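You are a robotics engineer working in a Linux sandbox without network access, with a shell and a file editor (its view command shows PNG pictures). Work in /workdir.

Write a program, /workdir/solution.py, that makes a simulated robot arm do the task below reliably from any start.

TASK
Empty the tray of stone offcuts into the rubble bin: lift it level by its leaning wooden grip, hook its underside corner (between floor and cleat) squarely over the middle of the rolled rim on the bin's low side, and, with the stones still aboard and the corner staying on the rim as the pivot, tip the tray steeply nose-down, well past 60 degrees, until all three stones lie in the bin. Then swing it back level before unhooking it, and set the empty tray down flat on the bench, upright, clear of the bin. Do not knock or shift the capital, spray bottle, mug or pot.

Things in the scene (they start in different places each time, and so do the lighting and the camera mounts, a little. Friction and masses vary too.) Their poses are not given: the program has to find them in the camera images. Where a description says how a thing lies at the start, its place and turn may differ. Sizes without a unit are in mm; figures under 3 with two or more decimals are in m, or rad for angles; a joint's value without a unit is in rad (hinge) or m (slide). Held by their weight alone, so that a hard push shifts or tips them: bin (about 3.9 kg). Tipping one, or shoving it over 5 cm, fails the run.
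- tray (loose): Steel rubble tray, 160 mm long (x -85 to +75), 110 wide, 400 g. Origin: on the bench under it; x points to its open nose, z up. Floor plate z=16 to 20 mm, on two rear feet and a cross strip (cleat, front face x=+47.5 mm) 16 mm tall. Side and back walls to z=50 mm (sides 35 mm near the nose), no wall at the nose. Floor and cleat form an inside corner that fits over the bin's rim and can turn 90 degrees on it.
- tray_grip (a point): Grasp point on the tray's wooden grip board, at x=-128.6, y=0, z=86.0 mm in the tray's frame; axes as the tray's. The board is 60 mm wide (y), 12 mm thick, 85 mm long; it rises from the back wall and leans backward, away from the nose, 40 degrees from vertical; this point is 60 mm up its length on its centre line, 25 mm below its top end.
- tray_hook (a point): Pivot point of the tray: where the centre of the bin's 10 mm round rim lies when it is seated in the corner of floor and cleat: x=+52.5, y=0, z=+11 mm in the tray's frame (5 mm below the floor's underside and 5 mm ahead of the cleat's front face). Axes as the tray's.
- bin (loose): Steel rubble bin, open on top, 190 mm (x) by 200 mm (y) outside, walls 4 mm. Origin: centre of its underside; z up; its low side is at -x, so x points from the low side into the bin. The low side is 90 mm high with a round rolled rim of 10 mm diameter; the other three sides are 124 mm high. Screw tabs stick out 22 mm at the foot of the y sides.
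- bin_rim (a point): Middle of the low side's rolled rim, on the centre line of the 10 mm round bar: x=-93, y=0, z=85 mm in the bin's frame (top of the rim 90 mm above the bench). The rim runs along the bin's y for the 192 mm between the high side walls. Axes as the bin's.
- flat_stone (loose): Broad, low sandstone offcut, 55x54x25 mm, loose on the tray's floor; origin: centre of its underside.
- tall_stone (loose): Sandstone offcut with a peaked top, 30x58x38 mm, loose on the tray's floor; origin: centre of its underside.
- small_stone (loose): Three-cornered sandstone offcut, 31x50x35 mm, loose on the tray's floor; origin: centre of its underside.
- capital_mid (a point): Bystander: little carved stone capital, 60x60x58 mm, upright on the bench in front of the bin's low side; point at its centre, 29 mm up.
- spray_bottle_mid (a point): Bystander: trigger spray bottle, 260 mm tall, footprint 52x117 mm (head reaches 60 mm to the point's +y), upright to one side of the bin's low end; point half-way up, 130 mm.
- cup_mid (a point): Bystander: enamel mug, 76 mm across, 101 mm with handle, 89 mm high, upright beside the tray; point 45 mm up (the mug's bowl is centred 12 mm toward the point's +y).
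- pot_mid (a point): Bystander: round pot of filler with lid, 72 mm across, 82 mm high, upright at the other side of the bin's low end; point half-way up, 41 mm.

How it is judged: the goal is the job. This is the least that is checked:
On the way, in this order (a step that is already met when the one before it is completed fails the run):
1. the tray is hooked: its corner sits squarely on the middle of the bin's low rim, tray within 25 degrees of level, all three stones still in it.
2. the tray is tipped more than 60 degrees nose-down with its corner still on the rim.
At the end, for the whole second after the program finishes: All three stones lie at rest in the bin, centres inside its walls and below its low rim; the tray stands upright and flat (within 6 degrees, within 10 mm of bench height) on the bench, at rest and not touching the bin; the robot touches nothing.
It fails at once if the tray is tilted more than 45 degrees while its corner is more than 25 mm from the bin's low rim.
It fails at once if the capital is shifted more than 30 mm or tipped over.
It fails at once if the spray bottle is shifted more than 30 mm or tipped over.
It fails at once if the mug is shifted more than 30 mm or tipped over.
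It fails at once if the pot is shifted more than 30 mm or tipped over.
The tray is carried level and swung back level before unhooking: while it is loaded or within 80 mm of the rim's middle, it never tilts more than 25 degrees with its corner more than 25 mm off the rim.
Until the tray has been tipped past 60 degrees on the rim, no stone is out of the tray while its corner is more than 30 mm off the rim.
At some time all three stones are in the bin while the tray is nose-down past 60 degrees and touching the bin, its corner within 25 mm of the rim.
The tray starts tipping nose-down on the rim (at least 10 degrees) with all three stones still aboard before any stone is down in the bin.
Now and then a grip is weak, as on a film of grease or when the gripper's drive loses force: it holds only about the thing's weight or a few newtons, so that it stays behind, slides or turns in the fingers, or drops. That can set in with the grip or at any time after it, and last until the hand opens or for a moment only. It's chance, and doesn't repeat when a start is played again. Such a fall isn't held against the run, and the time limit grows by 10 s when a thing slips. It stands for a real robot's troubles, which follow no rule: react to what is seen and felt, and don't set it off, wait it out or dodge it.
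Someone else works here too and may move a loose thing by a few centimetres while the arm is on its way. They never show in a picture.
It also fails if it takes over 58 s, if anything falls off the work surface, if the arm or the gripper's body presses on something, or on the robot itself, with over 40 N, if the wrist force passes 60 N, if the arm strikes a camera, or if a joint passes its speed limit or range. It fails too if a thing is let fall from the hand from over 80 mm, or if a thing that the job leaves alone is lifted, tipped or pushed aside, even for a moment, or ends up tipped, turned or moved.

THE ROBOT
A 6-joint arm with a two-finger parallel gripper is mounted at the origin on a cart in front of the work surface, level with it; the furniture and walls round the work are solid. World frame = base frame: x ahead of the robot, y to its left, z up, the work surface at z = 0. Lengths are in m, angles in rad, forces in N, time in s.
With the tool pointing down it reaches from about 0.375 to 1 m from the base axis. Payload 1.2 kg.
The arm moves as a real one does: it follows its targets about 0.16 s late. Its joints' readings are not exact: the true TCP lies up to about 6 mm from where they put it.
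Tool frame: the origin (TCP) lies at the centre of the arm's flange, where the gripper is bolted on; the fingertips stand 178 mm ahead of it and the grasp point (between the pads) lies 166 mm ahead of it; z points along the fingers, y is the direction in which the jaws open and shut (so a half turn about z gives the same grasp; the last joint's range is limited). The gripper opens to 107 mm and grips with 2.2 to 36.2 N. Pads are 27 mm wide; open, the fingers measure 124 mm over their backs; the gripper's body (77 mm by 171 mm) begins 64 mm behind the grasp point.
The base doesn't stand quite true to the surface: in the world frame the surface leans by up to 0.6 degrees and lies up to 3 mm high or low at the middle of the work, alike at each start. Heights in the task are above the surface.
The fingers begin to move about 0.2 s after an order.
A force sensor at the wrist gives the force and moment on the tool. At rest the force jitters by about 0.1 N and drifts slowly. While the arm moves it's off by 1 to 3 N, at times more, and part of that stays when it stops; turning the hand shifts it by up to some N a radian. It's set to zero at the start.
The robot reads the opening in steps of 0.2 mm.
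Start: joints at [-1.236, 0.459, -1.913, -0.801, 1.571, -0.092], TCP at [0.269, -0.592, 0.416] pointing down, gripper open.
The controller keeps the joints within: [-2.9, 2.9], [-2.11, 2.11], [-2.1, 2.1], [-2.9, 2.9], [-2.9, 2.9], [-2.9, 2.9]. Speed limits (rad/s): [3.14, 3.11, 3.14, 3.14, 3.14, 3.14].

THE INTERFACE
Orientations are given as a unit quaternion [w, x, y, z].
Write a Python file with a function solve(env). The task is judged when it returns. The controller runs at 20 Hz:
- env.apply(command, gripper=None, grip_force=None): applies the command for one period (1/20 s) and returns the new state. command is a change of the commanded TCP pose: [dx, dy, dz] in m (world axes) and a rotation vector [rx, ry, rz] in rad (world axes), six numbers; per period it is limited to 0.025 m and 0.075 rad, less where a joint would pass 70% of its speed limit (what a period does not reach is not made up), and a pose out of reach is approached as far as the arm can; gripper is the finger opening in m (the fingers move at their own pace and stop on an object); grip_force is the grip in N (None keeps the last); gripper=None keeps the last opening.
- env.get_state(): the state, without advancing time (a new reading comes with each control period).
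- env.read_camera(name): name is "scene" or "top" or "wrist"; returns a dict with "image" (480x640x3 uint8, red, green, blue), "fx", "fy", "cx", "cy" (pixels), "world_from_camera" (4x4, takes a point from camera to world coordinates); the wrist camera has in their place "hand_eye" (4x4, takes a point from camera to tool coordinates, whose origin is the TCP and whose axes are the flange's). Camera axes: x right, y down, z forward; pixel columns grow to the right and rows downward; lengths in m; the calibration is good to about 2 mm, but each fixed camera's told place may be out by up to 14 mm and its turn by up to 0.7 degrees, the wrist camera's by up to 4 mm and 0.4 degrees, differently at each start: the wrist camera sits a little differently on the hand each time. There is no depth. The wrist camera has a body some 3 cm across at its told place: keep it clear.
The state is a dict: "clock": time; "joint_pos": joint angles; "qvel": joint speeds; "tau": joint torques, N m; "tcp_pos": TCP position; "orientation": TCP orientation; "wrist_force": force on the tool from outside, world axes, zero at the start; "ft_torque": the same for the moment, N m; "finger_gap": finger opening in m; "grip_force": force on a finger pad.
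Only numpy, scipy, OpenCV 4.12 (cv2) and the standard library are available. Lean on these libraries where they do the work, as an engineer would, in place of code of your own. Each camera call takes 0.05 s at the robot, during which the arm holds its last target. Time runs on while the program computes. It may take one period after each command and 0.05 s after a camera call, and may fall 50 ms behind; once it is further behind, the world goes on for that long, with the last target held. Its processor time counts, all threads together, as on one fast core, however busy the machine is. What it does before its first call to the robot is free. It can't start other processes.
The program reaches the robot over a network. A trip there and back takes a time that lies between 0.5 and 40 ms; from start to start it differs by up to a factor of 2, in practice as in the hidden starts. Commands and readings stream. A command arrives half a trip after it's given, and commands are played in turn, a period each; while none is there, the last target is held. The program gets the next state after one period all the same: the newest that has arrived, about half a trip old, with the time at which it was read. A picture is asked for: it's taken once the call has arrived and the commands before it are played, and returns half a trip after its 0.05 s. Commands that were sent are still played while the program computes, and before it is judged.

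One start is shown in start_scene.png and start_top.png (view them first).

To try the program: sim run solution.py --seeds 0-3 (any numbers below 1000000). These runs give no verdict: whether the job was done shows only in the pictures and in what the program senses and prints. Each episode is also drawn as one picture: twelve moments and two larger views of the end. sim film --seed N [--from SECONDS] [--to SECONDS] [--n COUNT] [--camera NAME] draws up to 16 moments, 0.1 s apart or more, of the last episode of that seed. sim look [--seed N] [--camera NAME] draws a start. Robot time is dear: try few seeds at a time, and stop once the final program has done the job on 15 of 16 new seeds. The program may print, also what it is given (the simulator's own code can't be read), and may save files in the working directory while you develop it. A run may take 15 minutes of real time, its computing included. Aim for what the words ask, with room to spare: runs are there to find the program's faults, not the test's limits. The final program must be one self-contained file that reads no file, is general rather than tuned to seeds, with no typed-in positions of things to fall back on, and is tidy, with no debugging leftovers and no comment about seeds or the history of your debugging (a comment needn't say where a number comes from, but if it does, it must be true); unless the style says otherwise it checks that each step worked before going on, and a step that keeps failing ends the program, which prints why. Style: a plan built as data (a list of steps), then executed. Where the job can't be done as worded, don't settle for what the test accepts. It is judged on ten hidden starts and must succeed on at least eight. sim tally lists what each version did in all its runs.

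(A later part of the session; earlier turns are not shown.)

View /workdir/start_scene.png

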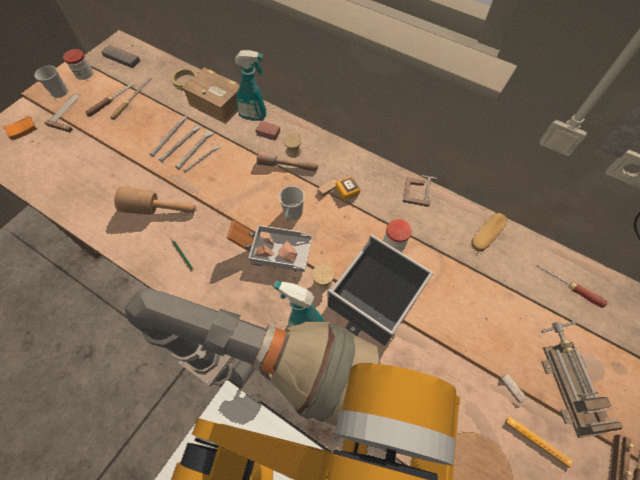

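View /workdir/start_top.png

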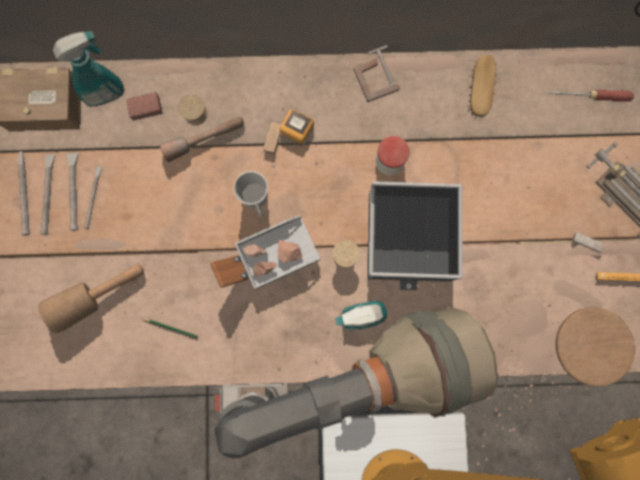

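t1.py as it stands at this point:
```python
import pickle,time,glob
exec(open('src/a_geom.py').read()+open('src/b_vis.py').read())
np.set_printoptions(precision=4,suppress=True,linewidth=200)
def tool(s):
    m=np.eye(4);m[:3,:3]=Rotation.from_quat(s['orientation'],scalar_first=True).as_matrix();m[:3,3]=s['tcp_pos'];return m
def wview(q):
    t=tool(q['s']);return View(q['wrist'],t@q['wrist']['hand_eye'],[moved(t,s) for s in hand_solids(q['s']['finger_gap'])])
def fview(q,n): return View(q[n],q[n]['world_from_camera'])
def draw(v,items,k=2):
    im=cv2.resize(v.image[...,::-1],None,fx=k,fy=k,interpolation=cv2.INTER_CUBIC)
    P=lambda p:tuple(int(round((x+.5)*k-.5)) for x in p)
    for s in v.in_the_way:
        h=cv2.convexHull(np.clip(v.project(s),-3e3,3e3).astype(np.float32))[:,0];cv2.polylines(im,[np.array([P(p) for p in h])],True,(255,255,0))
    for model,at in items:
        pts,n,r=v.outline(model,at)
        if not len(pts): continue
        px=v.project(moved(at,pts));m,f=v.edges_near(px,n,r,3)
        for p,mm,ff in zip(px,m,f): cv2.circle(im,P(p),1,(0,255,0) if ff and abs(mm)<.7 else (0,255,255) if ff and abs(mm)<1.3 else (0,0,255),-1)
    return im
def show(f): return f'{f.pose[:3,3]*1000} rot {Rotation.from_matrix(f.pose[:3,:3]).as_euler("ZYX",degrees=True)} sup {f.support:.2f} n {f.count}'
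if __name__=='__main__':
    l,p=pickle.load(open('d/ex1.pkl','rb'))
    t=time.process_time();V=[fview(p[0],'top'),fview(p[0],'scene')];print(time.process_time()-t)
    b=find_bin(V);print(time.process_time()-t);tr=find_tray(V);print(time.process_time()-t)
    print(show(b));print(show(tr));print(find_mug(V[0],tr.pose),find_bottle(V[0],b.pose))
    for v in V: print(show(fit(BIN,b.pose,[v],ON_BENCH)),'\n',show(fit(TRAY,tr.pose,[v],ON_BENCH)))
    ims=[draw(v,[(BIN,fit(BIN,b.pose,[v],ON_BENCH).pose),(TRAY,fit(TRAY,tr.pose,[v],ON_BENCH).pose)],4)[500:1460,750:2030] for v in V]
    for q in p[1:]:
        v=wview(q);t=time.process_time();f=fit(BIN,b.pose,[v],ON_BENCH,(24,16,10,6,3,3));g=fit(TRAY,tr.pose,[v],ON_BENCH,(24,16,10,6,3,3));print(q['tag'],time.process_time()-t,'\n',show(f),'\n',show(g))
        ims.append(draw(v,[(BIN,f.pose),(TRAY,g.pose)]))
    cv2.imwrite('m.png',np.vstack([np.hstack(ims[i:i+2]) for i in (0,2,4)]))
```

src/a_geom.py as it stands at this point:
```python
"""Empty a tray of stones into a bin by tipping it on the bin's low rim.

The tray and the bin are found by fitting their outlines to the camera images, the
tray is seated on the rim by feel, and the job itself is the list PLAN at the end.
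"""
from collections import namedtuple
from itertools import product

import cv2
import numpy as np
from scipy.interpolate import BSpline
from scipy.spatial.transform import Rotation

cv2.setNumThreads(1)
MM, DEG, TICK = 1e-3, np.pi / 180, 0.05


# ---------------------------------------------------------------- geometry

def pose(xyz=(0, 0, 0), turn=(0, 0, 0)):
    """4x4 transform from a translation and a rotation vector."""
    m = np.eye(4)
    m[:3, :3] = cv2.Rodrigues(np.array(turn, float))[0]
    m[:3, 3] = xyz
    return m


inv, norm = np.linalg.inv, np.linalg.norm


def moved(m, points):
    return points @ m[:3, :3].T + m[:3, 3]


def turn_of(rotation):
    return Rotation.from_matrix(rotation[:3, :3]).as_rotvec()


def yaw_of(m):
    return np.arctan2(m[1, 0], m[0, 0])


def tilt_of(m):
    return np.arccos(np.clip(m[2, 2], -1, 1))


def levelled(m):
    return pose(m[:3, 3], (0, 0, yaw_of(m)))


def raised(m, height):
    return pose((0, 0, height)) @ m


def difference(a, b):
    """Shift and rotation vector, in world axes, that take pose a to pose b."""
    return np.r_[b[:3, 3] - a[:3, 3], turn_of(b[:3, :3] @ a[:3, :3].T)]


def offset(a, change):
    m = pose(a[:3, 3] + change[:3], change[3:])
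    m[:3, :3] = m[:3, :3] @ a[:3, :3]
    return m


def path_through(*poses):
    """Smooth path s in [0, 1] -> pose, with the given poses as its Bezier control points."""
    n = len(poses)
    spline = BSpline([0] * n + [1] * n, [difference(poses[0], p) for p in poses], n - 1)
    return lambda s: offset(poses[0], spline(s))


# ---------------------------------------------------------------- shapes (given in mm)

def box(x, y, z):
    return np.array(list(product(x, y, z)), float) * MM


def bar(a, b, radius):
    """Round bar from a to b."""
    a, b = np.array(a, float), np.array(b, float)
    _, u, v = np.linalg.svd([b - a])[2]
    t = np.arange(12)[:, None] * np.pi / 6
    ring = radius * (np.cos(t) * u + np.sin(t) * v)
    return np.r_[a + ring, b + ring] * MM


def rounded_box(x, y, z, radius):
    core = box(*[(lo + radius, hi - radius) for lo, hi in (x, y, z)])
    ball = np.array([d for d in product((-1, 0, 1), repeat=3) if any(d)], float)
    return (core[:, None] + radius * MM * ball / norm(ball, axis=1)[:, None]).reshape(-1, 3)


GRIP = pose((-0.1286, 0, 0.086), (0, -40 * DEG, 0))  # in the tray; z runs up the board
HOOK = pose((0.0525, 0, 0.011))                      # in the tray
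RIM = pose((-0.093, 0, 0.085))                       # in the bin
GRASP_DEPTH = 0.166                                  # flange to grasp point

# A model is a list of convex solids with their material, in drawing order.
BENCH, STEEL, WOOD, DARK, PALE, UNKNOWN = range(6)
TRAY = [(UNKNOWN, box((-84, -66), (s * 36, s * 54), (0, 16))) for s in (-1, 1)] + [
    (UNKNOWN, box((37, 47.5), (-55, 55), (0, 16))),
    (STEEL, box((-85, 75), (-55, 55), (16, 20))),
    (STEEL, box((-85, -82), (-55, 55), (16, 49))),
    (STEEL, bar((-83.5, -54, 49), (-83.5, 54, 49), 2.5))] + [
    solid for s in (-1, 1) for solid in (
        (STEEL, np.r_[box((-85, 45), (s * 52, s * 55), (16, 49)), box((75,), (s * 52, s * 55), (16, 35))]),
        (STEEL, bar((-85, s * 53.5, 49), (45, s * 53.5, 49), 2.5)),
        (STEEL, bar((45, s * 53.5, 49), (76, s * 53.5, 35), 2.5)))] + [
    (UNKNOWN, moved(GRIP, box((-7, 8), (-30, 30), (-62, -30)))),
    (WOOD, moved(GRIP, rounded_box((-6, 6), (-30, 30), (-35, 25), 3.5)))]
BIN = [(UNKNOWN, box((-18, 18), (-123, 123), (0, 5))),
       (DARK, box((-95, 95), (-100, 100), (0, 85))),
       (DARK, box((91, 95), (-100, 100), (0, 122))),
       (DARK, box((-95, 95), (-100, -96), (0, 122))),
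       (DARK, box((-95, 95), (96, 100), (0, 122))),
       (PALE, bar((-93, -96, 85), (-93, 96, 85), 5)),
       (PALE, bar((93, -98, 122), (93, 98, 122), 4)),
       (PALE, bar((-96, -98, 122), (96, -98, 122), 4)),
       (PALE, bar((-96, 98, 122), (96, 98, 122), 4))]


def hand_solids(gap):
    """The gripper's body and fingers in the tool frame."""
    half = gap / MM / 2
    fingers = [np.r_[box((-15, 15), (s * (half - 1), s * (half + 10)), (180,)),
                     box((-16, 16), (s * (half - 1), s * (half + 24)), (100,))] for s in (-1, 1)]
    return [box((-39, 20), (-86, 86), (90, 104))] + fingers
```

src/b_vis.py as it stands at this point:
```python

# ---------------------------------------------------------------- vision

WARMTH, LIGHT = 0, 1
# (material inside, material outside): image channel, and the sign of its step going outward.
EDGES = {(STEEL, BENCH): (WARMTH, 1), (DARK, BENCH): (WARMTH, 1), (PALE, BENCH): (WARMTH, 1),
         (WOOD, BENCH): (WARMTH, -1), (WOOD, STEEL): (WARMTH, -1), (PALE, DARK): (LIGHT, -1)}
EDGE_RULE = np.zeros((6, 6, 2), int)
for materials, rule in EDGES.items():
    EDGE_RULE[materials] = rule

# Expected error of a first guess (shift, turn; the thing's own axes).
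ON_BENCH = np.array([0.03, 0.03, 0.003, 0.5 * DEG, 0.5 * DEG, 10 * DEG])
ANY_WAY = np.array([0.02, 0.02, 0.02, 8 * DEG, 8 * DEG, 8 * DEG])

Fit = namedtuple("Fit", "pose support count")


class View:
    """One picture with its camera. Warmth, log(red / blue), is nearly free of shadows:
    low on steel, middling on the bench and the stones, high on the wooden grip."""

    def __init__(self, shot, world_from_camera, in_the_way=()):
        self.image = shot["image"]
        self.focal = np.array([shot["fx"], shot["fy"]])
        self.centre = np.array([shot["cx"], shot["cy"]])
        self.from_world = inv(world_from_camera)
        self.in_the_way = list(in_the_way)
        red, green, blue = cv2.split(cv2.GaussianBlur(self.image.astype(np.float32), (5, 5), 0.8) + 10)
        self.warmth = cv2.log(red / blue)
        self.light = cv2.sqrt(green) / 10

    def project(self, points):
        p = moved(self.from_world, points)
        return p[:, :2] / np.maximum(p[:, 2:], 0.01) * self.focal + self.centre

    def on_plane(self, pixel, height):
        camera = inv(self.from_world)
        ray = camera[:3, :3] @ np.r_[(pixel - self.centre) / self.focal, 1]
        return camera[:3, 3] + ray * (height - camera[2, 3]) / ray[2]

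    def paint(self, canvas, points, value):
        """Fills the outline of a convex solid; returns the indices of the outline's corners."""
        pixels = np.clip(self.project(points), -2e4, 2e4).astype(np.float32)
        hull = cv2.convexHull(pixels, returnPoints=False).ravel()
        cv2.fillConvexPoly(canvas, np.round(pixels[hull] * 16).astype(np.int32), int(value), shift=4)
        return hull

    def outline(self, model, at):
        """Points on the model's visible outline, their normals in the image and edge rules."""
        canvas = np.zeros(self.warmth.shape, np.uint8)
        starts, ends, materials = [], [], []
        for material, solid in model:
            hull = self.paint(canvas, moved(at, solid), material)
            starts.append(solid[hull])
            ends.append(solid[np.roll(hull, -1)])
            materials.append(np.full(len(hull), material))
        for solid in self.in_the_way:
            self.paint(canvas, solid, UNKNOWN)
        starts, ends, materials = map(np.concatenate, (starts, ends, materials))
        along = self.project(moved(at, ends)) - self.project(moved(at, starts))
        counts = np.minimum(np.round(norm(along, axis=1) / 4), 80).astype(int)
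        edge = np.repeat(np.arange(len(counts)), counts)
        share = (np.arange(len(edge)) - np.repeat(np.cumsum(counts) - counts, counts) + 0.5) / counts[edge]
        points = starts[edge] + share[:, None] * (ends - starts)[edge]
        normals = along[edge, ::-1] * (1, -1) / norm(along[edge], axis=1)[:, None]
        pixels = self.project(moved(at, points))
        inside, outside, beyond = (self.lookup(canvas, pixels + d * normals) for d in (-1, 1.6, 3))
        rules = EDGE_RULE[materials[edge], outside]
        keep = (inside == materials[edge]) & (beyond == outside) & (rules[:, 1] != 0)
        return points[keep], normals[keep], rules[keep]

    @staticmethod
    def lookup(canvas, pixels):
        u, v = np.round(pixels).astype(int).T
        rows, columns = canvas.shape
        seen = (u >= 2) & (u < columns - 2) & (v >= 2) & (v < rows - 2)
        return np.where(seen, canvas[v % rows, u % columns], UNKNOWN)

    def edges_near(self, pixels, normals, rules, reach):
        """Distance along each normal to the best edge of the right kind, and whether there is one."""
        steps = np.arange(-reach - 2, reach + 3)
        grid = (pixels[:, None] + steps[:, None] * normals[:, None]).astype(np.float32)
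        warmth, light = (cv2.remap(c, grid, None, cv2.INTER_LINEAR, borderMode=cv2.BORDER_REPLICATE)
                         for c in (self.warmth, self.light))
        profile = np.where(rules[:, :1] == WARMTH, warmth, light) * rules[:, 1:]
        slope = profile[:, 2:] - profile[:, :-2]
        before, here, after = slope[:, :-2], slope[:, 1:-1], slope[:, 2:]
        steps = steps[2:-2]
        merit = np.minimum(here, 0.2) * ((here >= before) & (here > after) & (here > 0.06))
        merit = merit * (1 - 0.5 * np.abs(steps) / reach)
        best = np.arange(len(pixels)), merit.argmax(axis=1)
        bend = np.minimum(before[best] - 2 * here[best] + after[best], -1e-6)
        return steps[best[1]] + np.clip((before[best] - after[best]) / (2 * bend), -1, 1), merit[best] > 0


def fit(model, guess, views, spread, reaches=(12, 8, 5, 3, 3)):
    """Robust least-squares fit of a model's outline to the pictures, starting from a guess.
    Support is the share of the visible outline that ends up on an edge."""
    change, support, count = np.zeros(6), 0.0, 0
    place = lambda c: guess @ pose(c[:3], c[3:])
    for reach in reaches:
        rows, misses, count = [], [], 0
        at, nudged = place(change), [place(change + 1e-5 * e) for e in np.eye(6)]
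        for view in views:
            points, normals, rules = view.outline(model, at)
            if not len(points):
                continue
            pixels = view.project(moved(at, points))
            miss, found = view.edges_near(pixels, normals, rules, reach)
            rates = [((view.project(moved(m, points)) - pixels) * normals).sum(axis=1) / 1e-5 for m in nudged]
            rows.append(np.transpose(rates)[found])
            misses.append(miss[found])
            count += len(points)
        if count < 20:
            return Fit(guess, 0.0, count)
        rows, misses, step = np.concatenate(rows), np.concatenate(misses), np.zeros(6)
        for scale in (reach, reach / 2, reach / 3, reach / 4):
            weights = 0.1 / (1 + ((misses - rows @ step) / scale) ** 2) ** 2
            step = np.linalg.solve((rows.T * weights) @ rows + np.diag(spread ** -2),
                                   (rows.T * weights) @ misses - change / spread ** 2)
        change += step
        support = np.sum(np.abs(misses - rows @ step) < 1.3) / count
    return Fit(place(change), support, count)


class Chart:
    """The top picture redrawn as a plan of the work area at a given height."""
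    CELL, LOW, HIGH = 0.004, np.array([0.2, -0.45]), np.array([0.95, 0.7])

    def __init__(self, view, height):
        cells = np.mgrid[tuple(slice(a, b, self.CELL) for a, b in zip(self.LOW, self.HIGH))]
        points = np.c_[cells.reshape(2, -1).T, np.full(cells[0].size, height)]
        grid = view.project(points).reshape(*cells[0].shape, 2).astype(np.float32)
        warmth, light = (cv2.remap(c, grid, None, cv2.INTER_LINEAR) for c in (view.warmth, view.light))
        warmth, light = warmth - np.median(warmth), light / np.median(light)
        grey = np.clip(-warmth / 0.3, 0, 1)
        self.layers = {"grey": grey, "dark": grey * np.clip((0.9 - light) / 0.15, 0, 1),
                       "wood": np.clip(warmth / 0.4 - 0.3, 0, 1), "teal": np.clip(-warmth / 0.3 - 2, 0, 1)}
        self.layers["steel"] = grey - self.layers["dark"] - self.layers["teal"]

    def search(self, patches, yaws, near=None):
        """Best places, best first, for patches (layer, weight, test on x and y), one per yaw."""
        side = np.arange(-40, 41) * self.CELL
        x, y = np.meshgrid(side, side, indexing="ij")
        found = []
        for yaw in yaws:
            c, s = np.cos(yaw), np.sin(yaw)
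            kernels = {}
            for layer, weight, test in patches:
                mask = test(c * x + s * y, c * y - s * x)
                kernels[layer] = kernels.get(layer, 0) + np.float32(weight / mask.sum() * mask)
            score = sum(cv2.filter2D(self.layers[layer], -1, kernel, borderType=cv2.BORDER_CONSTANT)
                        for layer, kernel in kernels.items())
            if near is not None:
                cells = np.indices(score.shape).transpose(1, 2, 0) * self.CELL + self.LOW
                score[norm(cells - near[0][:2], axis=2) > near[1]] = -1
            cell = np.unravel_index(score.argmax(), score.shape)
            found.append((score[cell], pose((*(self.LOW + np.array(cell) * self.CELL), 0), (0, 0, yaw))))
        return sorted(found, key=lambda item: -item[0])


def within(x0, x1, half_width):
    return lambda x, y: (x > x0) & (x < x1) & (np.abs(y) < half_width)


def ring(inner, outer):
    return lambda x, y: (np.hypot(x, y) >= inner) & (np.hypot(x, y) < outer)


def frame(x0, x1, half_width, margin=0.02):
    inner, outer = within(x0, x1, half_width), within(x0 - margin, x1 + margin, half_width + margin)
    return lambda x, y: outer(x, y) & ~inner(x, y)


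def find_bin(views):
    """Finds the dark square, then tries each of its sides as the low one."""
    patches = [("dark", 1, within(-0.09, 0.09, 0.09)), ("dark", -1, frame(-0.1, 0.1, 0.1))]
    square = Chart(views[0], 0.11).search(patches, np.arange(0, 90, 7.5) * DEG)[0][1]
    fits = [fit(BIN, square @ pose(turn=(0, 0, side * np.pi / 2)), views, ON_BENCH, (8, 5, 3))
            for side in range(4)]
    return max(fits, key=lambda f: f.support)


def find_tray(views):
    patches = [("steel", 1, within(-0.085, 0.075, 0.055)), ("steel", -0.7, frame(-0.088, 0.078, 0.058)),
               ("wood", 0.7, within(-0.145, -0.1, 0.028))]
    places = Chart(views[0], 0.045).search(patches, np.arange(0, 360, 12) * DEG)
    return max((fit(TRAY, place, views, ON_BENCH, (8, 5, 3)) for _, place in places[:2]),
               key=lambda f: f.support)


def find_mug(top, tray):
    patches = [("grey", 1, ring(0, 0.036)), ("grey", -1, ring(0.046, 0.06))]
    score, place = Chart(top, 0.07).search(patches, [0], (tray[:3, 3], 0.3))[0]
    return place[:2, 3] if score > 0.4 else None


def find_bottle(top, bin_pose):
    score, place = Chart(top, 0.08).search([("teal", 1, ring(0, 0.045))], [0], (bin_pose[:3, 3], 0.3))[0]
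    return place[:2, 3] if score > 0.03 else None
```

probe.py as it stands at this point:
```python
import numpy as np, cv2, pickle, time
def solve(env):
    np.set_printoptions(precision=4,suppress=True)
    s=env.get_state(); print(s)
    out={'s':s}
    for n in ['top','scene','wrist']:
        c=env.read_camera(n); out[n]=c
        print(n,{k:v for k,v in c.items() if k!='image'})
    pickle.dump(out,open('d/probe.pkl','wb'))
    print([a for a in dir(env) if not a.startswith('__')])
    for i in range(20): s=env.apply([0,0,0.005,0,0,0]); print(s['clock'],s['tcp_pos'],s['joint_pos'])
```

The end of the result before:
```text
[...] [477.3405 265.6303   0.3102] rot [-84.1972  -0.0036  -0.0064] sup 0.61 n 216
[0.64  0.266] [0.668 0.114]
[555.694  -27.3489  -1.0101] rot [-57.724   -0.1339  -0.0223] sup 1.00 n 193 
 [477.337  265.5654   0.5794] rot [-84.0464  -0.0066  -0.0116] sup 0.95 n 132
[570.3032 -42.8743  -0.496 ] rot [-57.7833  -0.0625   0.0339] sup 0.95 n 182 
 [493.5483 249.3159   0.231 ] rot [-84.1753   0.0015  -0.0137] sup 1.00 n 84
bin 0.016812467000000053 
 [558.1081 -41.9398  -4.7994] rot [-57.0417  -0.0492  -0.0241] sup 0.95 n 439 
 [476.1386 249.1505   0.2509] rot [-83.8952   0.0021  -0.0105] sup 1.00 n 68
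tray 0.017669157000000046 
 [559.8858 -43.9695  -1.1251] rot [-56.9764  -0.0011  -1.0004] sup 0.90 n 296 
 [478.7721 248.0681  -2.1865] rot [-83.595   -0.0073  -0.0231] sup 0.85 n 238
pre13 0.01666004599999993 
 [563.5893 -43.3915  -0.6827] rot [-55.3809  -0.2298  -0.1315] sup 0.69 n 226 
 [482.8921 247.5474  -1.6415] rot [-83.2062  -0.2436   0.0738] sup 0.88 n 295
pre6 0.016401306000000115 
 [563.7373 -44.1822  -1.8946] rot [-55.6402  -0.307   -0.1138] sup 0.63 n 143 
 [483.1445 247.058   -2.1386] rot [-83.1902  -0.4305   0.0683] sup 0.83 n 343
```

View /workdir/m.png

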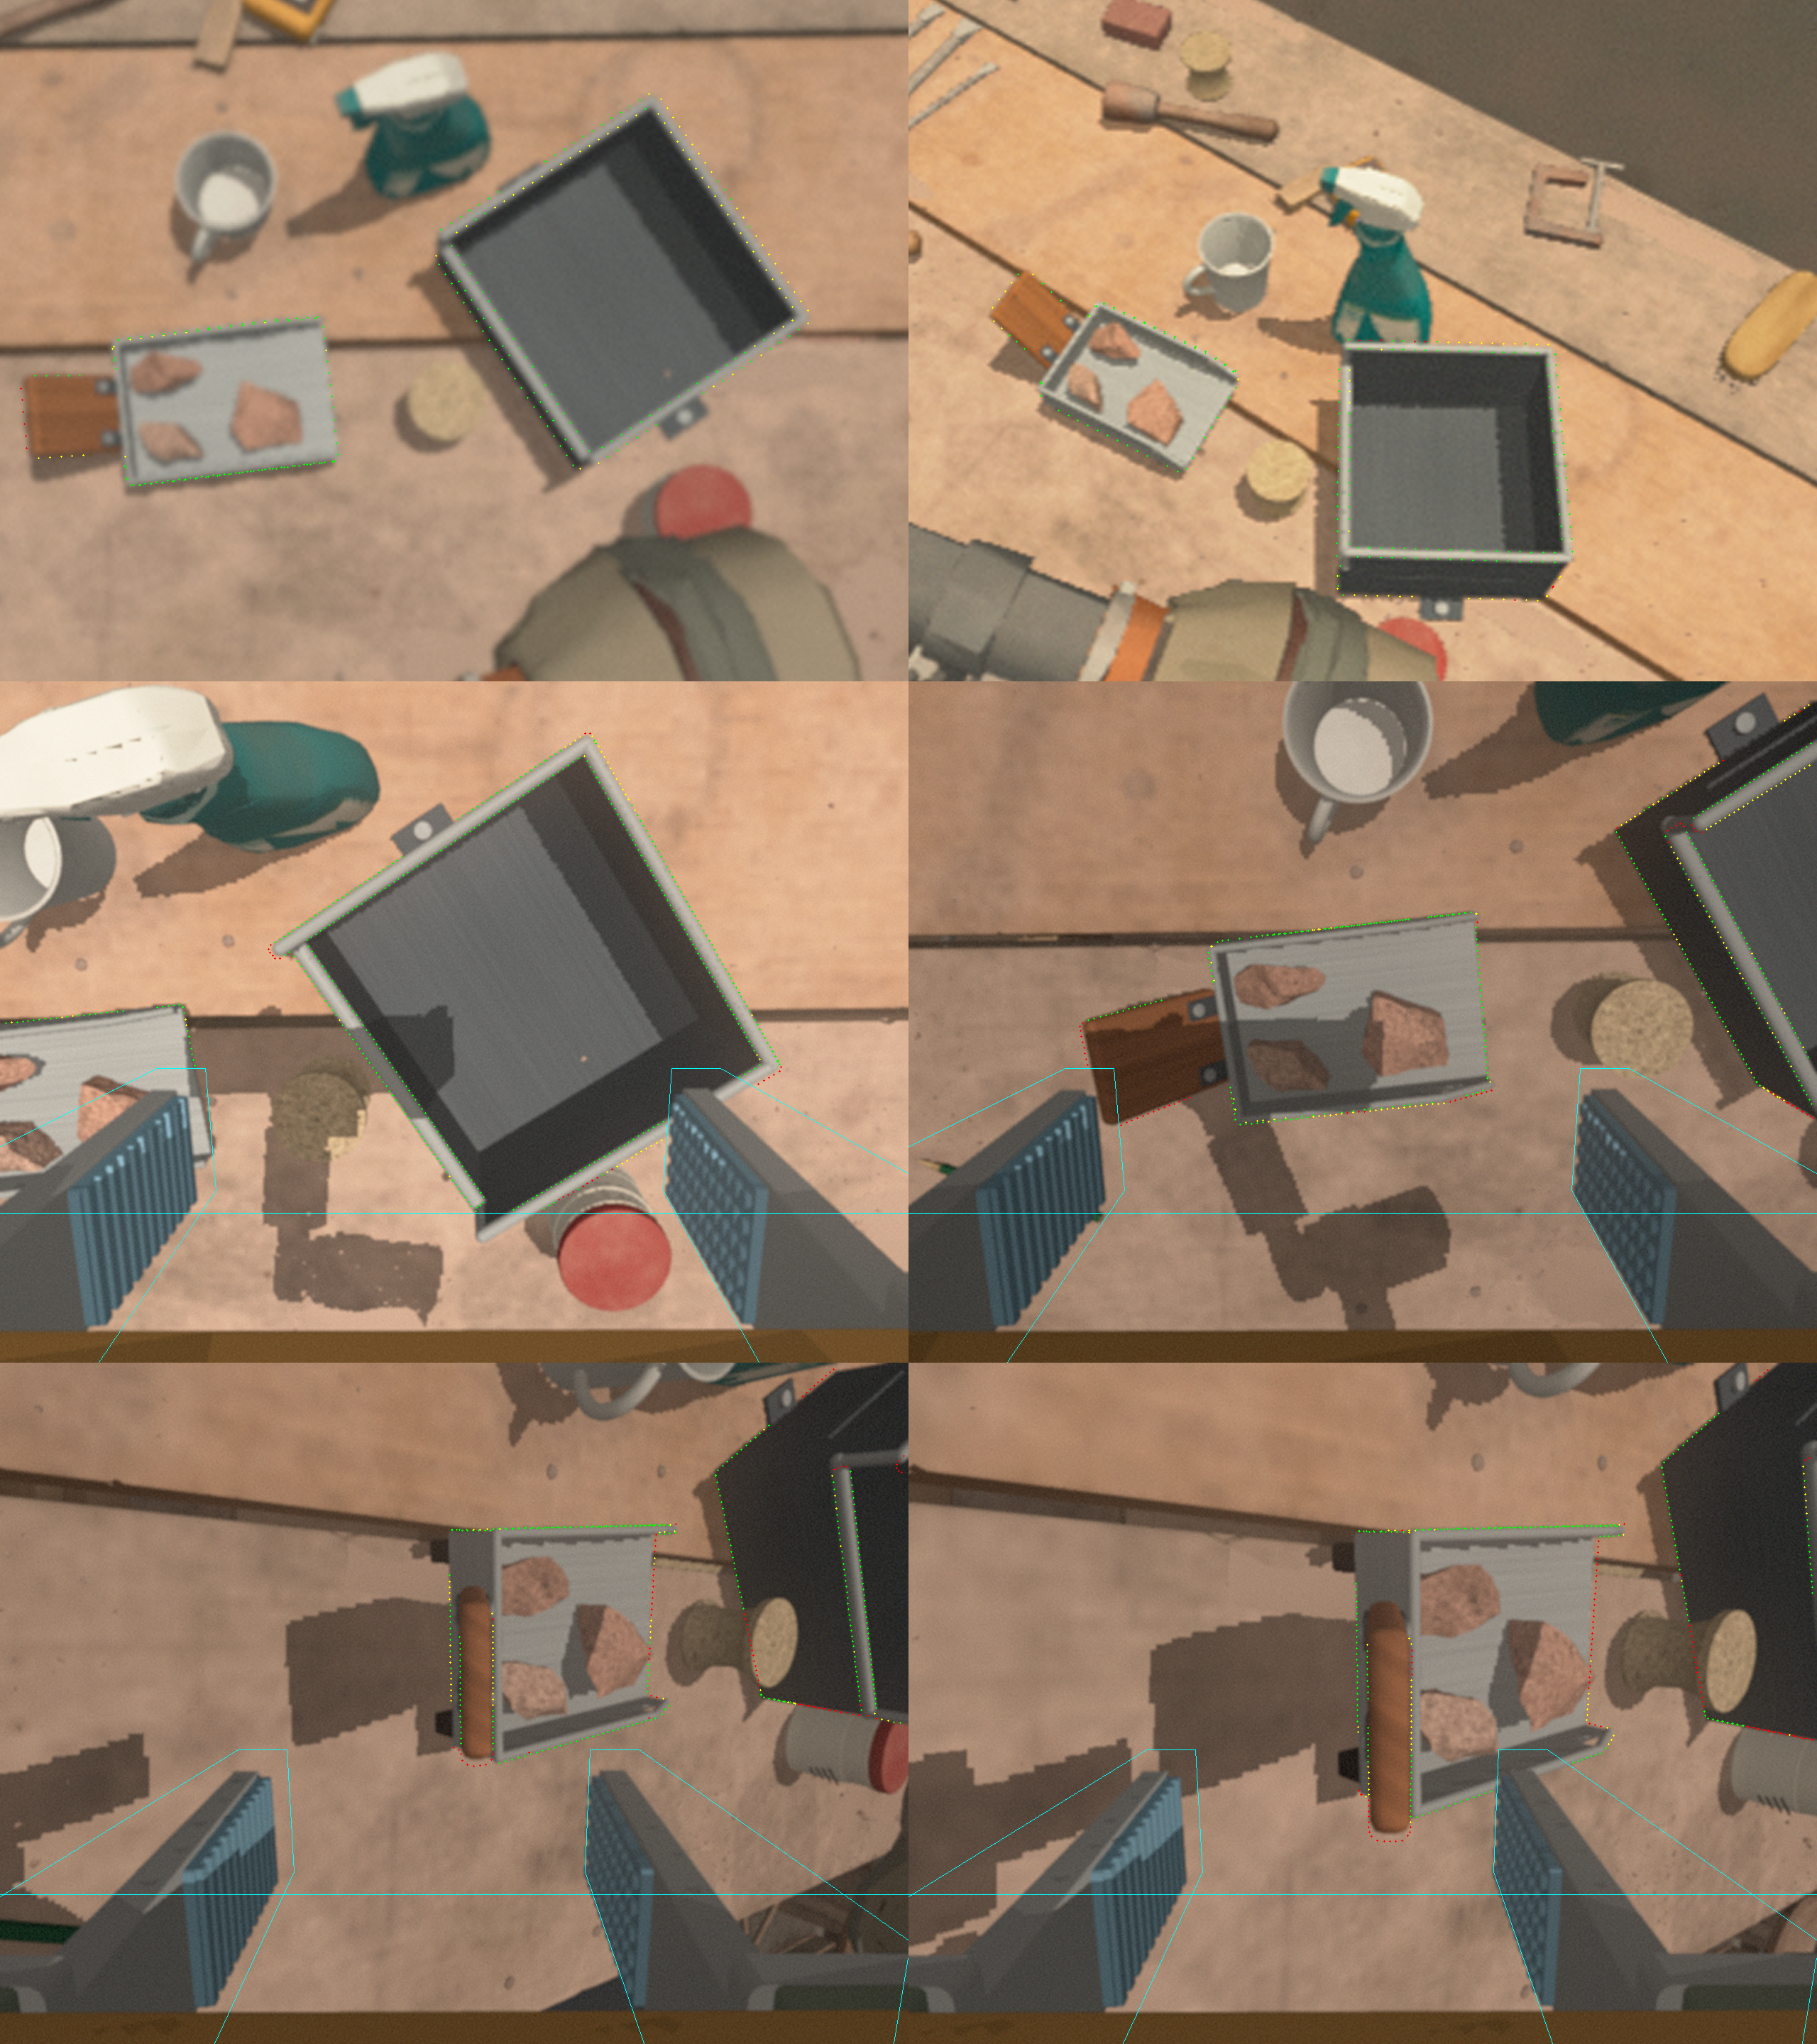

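```bash
cd /workdir; python3 - <<'E'
s=open('src/a_geom.py').read()
s=s.replace("box((-39, 20), (-86, 86), (90, 104))","box((-39, 12), (-86, 86), (90, 104))")
s=s.replace("rounded_box((-6, 6), (-30, 30), (-35, 25), 3.5)","rounded_box((-6, 6), (-29.3, 29.3), (-35, 24), 4)")
s=s.replace("122), 4)","122), 3.6)")
open('src/a_geom.py','w').write(s)
s=open('src/b_vis.py').read()
a=s.index("def find_bin");b=s.index("def find_tray")
s=s[:a]+'''def find_bin(views):
    """Finds the dark square in the top view, then tries each of its sides as the low one."""
    patches = [("dark", 1, within(-0.09, 0.09, 0.09)), ("dark", -1, frame(-0.1, 0.1, 0.1))]
    square = Chart(views[0], 0.11).search(patches, np.arange(0, 90, 7.5) * DEG)[0][1]
    sides = [[fit(BIN, square @ pose(turn=(0, 0, side * np.pi / 2)), [view], ON_BENCH) for view in views]
             for side in range(4)]
    return max(sides, key=lambda fits: sum(f.support for f in fits))[0]


'''+s[b:]
s=s.replace("def find_tray(views)","def find_tray(top)").replace("Chart(views[0], 0.045)","Chart(top, 0.045)").replace("fit(TRAY, place, views,","fit(TRAY, place, [top],")
open('src/b_vis.py','w').write(s)
E
cat > src/c_plan.py <<'E'

# ---------------------------------------------------------------- reach and clearance

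# Link lengths, fitted to the robot's joint and TCP readings.
SHOULDER, UPPER_ARM, FOREARM, SIDE_STEP, WRIST_1, WRIST_2 = 0.2636, 0.5184, 0.3791, 0.06, 0.1538, 0.0402
ELBOW_LIMIT = 2.1

CARRY_HEIGHT = 0.115  # of the tray's feet: above the mug
SHORT_OF_RIM = 0.010  # gap left ahead of the cleat while the nose is lowered onto the rim
FULL_TIP = 78 * DEG

TRAY_POINTS = np.r_[box((-85, -45, 0, 40, 75), (-55, -20, 20, 55), (16, 50)),
                    box((-84, 45), (-54, -36, 36, 54), (0,)), moved(GRIP, box((-6,), (-30, 0, 30), (-55, -20)))]
HAND_POINTS = np.r_[box((-39, 39), (-86, -43, 0, 43, 86), (20, 102)), box((50, 85), (-15, 20), (0, 38)),
                    box((-35, 35), (-35, 35), (-80, -20))]


def elbow_margin(tool):
    """Angle left before the elbow folds to its limit, the one this job comes near."""
    wrist = tool[:3, 3] - WRIST_2 * tool[:3, 2]
    base = np.arctan2(wrist[1], wrist[0]) - np.arcsin(SIDE_STEP / norm(wrist[:2]))
    plane = np.array([[np.cos(base), np.sin(base), 0], [0, 0, 1]])
    out, up = plane @ tool[:3, 2]
    span = plane @ wrist - WRIST_1 * np.array([-up, out]) / np.hypot(out, up) - (0, SHOULDER)
    cosine = (span @ span - UPPER_ARM ** 2 - FOREARM ** 2) / (2 * UPPER_ARM * FOREARM)
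    return ELBOW_LIMIT - np.arccos(np.clip(cosine, -1, 1))


def grasp_at(swing):
    """Tool pose in the tray's frame, jaws on the board's flat faces. The hand is swung sideways
    in the board's plane, away from the base: that unfolds the elbow enough to reach the rim."""
    down_the_board = np.array([[0, 1, 0, 0], [1, 0, 0, 0], [0, 0, -1, 0], [0, 0, 0, 1]])
    return GRIP @ down_the_board @ pose(turn=(0, -swing, 0)) @ pose((0, 0, 0.005 - GRASP_DEPTH))


def on_rim(bin_pose, pitch):
    """Tray pose with its corner on the rim."""
    return levelled(bin_pose @ RIM) @ pose(turn=(0, pitch, 0)) @ inv(HOOK)


def over_rim(bin_pose):
    seated = on_rim(bin_pose, 0)
    return raised(seated, CARRY_HEIGHT + 0.011 - RIM[2, 3]) @ pose((-SHORT_OF_RIM, 0, 0))


def clearance(points, posts):
    """Least distance from the points to upright cylinders (x, y, radius, height)."""
    posts = np.reshape(posts, (-1, 4))
    aside = norm(points[:, None, :2] - posts[:, :2], axis=2) - posts[:, 2]
    above = points[:, 2:] - posts[:, 3]
    gaps = np.where((aside > 0) & (above > 0), np.hypot(aside, above), np.maximum(aside, above))
    return gaps.min(initial=1.0)


def swept(trays, grasp):
    body = np.r_[TRAY_POINTS, moved(grasp, HAND_POINTS)]
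    return np.concatenate([moved(tray, body) for tray in trays])


def plan_carry(start, bin_pose, grasp, bottle):
    """Control poses of a level path from start to above the rim, round the bottle and the bin's walls."""
    end = over_rim(bin_pose)
    posts = bottle + [(*moved(bin_pose, np.array([-0.092, y, 0]))[:2], 0.008, 0.128) for y in (-0.098, 0.098)]
    third, two_thirds = (offset(start, share * difference(start, end)) for share in (1 / 3, 2 / 3))
    best = None
    for back, run_in in product((0, 0.07, 0.14), (None, 0.06, 0.13, 0.2)):
        route = [start, pose(-back * end[:3, 0]) @ third,
                 two_thirds if run_in is None else end @ pose((-run_in, 0, 0)), end]
        trays = list(map(path_through(*route), np.linspace(0.1, 0.95, 10)))
        margin = min(elbow_margin(tray @ grasp) for tray in trays)
        length = norm(np.diff([tray[:3, 3] for tray in route], axis=0), axis=1).sum()
        merit = min(clearance(swept(trays, grasp), posts), 0.045) + 0.5 * min(margin, 0.04) - 0.02 * length
        if best is None or merit > best[0]:
            best = merit, route
    return best[1]


def plan_swing(tray, bin_pose):
    """The least sideways swing of the hand that keeps the elbow off its limit throughout."""
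    trays = [tray, over_rim(bin_pose)] + [on_rim(bin_pose, p) for p in np.linspace(0, FULL_TIP, 7)]
    for swing in np.arange(20, 71, 2.5) * DEG:
        wanted = np.interp(swing, (35 * DEG, 55 * DEG), (0.15, 0.05))
        if min(elbow_margin(t @ grasp_at(swing)) for t in trays) > wanted:
            return swing
    return None


def plan_hook_pitch(bin_pose, grasp, mug):
    """Level, unless the tray's heel has to stay up to clear the mug."""
    for pitch in np.arange(1, 11) * DEG:
        if clearance(swept([on_rim(bin_pose, pitch) @ pose((-SHORT_OF_RIM, 0, 0))], grasp), mug) > 0.012:
            break
    return pitch


def mug_posts(xy):
    return [] if xy is None else [(*xy, 0.044, 0.089)]


def bottle_posts(xy):
    return [] if xy is None else [(*xy, 0.06, 0.26)]

E
cat > t2.py <<'E'
exec(open('t1.py').read().split("if __name__")[0]+open('src/c_plan.py').read())
d=pickle.load(open('d/probe.pkl','rb'));ims=[]
for s in range(31):
    c=dict(d['top']);c['image']=cv2.imread(f'd/top_{s}.png')[...,::-1].copy();v=View(c,c['world_from_camera'])
    b=find_bin([v]);t=find_tray(v);m=find_mug(v,t.pose);bo=find_bottle(v,b.pose)
    t0=time.process_time();sw=plan_swing(t.pose,b.pose)
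    if sw is None: print(s,'none',show(b));continue
    G=grasp_at(sw);r=plan_carry(raised(t.pose,CARRY_HEIGHT),b.pose,G,bottle_posts(bo));hp=plan_hook_pitch(b.pose,G,mug_posts(m));t0=time.process_time()-t0
    trs=list(map(path_through(*r),np.linspace(0,1,20)));arc=[on_rim(b.pose,p) for p in np.linspace(0,FULL_TIP,14)]
    print(s,f'bin {b.pose[:2,3].round(2)} {yaw_of(b.pose)/DEG+90:.0f} {b.support:.2f} tray {t.pose[:2,3].round(2)} {yaw_of(t.pose)/DEG+90:.0f} {t.support:.2f} swing {sw/DEG:.0f} hp {hp/DEG:.0f} carry clr {clearance(swept(trs,G),bottle_posts(bo)):.3f} elb {min(elbow_margin(x@G) for x in trs):.2f} arc clr {clearance(swept(arc,G),bottle_posts(bo)):.3f} mug {clearance(moved(t.pose@G,HAND_POINTS),mug_posts(m)):.3f} minz {moved(t.pose@G,HAND_POINTS)[:,2].min():.3f} t {t0:.2f}', moved(inv(b.pose@RIM),np.r_[bo,0])[:2].round(3))
    im=draw(v,[(BIN,b.pose),(TRAY,t.pose)],1)
    for p,h in((m,.07),(bo,.08)):
        if p is not None: cv2.circle(im,tuple(v.project(np.array([[*p,h]]))[0].astype(int)),5,(255,0,255),-1)
    cv2.polylines(im,[v.project(np.array([x[:3,3] for x in trs])).astype(np.int32)],False,(255,0,0))
    ims.append(im[80:360,170:570])
ims+= [ims[0]*0]*(35-len(ims))
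cv2.imwrite('m.png',np.vstack([np.hstack(ims[i:i+5]) for i in range(0,35,5)]))
E
python3 t2.py
```

View /workdir/m.png

```text
0 none [543.1275 -49.9566   0.0682] rot [87.17    0.1312  0.051 ] sup 0.75 n 252
1 bin [ 0.56 -0.03] 32 1.00 tray [0.48 0.27] 6 1.00 swing 42 hp 1 carry clr 0.057 elb 0.16 arc clr 0.030 mug 0.108 minz 0.044 t 0.01 [0.033 0.17 ]
2 none [ 621.2678 -184.904     0.3949] rot [96.4477 -0.0448 -0.0258] sup 0.61 n 263
3 bin [ 0.5  -0.22] 18 0.47 tray [0.53 0.23] -0 0.95 swing 52 hp 1 carry clr 0.045 elb 0.12 arc clr 0.011 mug 0.095 minz 0.034 t 0.01 [0.015 0.16 ]
4 bin [ 0.55 -0.07] -2 0.81 tray [0.41 0.29] 12 0.90 swing 20 hp 1 carry clr 0.062 elb 0.40 arc clr 0.062 mug 0.119 minz 0.063 t 0.01 [-0.009 -0.177]
5 none [508.9042  33.668    0.4404] rot [ 5.8418  0.0285 -0.004 ] sup 0.72 n 175
6 none [534.5915 -94.7986   0.2344] rot [84.7529 -0.0264 -0.032 ] sup 0.64 n 261
7 bin [ 0.59 -0.04] 3 0.89 tray [0.45 0.26] 16 0.92 swing 20 hp 1 carry clr 0.049 elb 0.39 arc clr 0.049 mug 0.110 minz 0.063 t 0.01 [0.018 0.163]
8 none [627.412  -55.6757   0.3061] rot [116.0216  -0.0568  -0.0032] sup 0.62 n 220
9 none [ 558.6569 -118.5781    0.3591] rot [113.9243  -0.0628   0.0045] sup 0.53 n 227
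10 none [573.7262 -87.3156   0.144 ] rot [90.8802  0.0025 -0.0379] sup 0.65 n 259
Traceback (most recent call last):
  File "/workdir/t2.py", line 10, in <module>
    print(s,f'bin {b.pose[:2,3].round(2)} {yaw_of(b.pose)/DEG+90:.0f} {b.support:.2f} tray {t.pose[:2,3].round(2)} {yaw_of(t.pose)/DEG+90:.0f} {t.support:.2f} swing {sw/DEG:.0f} hp {hp/DEG:.0f} carry clr {clearance(swept(trs,G),bottle_posts(bo)):.3f} elb {min(elbow_margin(x@G) for x in trs):.2f} arc clr {clearance(swept(arc,G),bottle_posts(bo)):.3f} mug {clearance(moved(t.pose@G,HAND_POINTS),mug_posts(m)):.3f} minz {moved(t.pose@G,HAND_POINTS)[:,2].min():.3f} t {t0:.2f}', moved(inv(b.pose@RIM),np.r_[bo,0])[:2].round(3))
                                                                                                                                                                                                                                                                                                                                                                                                                                                                                             ~~~~~^^^^^^^^^^^^^^^^^^^^^^^^^^^^^
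  File "<string>", line 32, in moved
ValueError: matmul: Input operand 1 has a mismatch in its core dimension 0, with gufunc signature (n?,k),(k,m?)->(n?,m?) (size 3 is different from 2)
```

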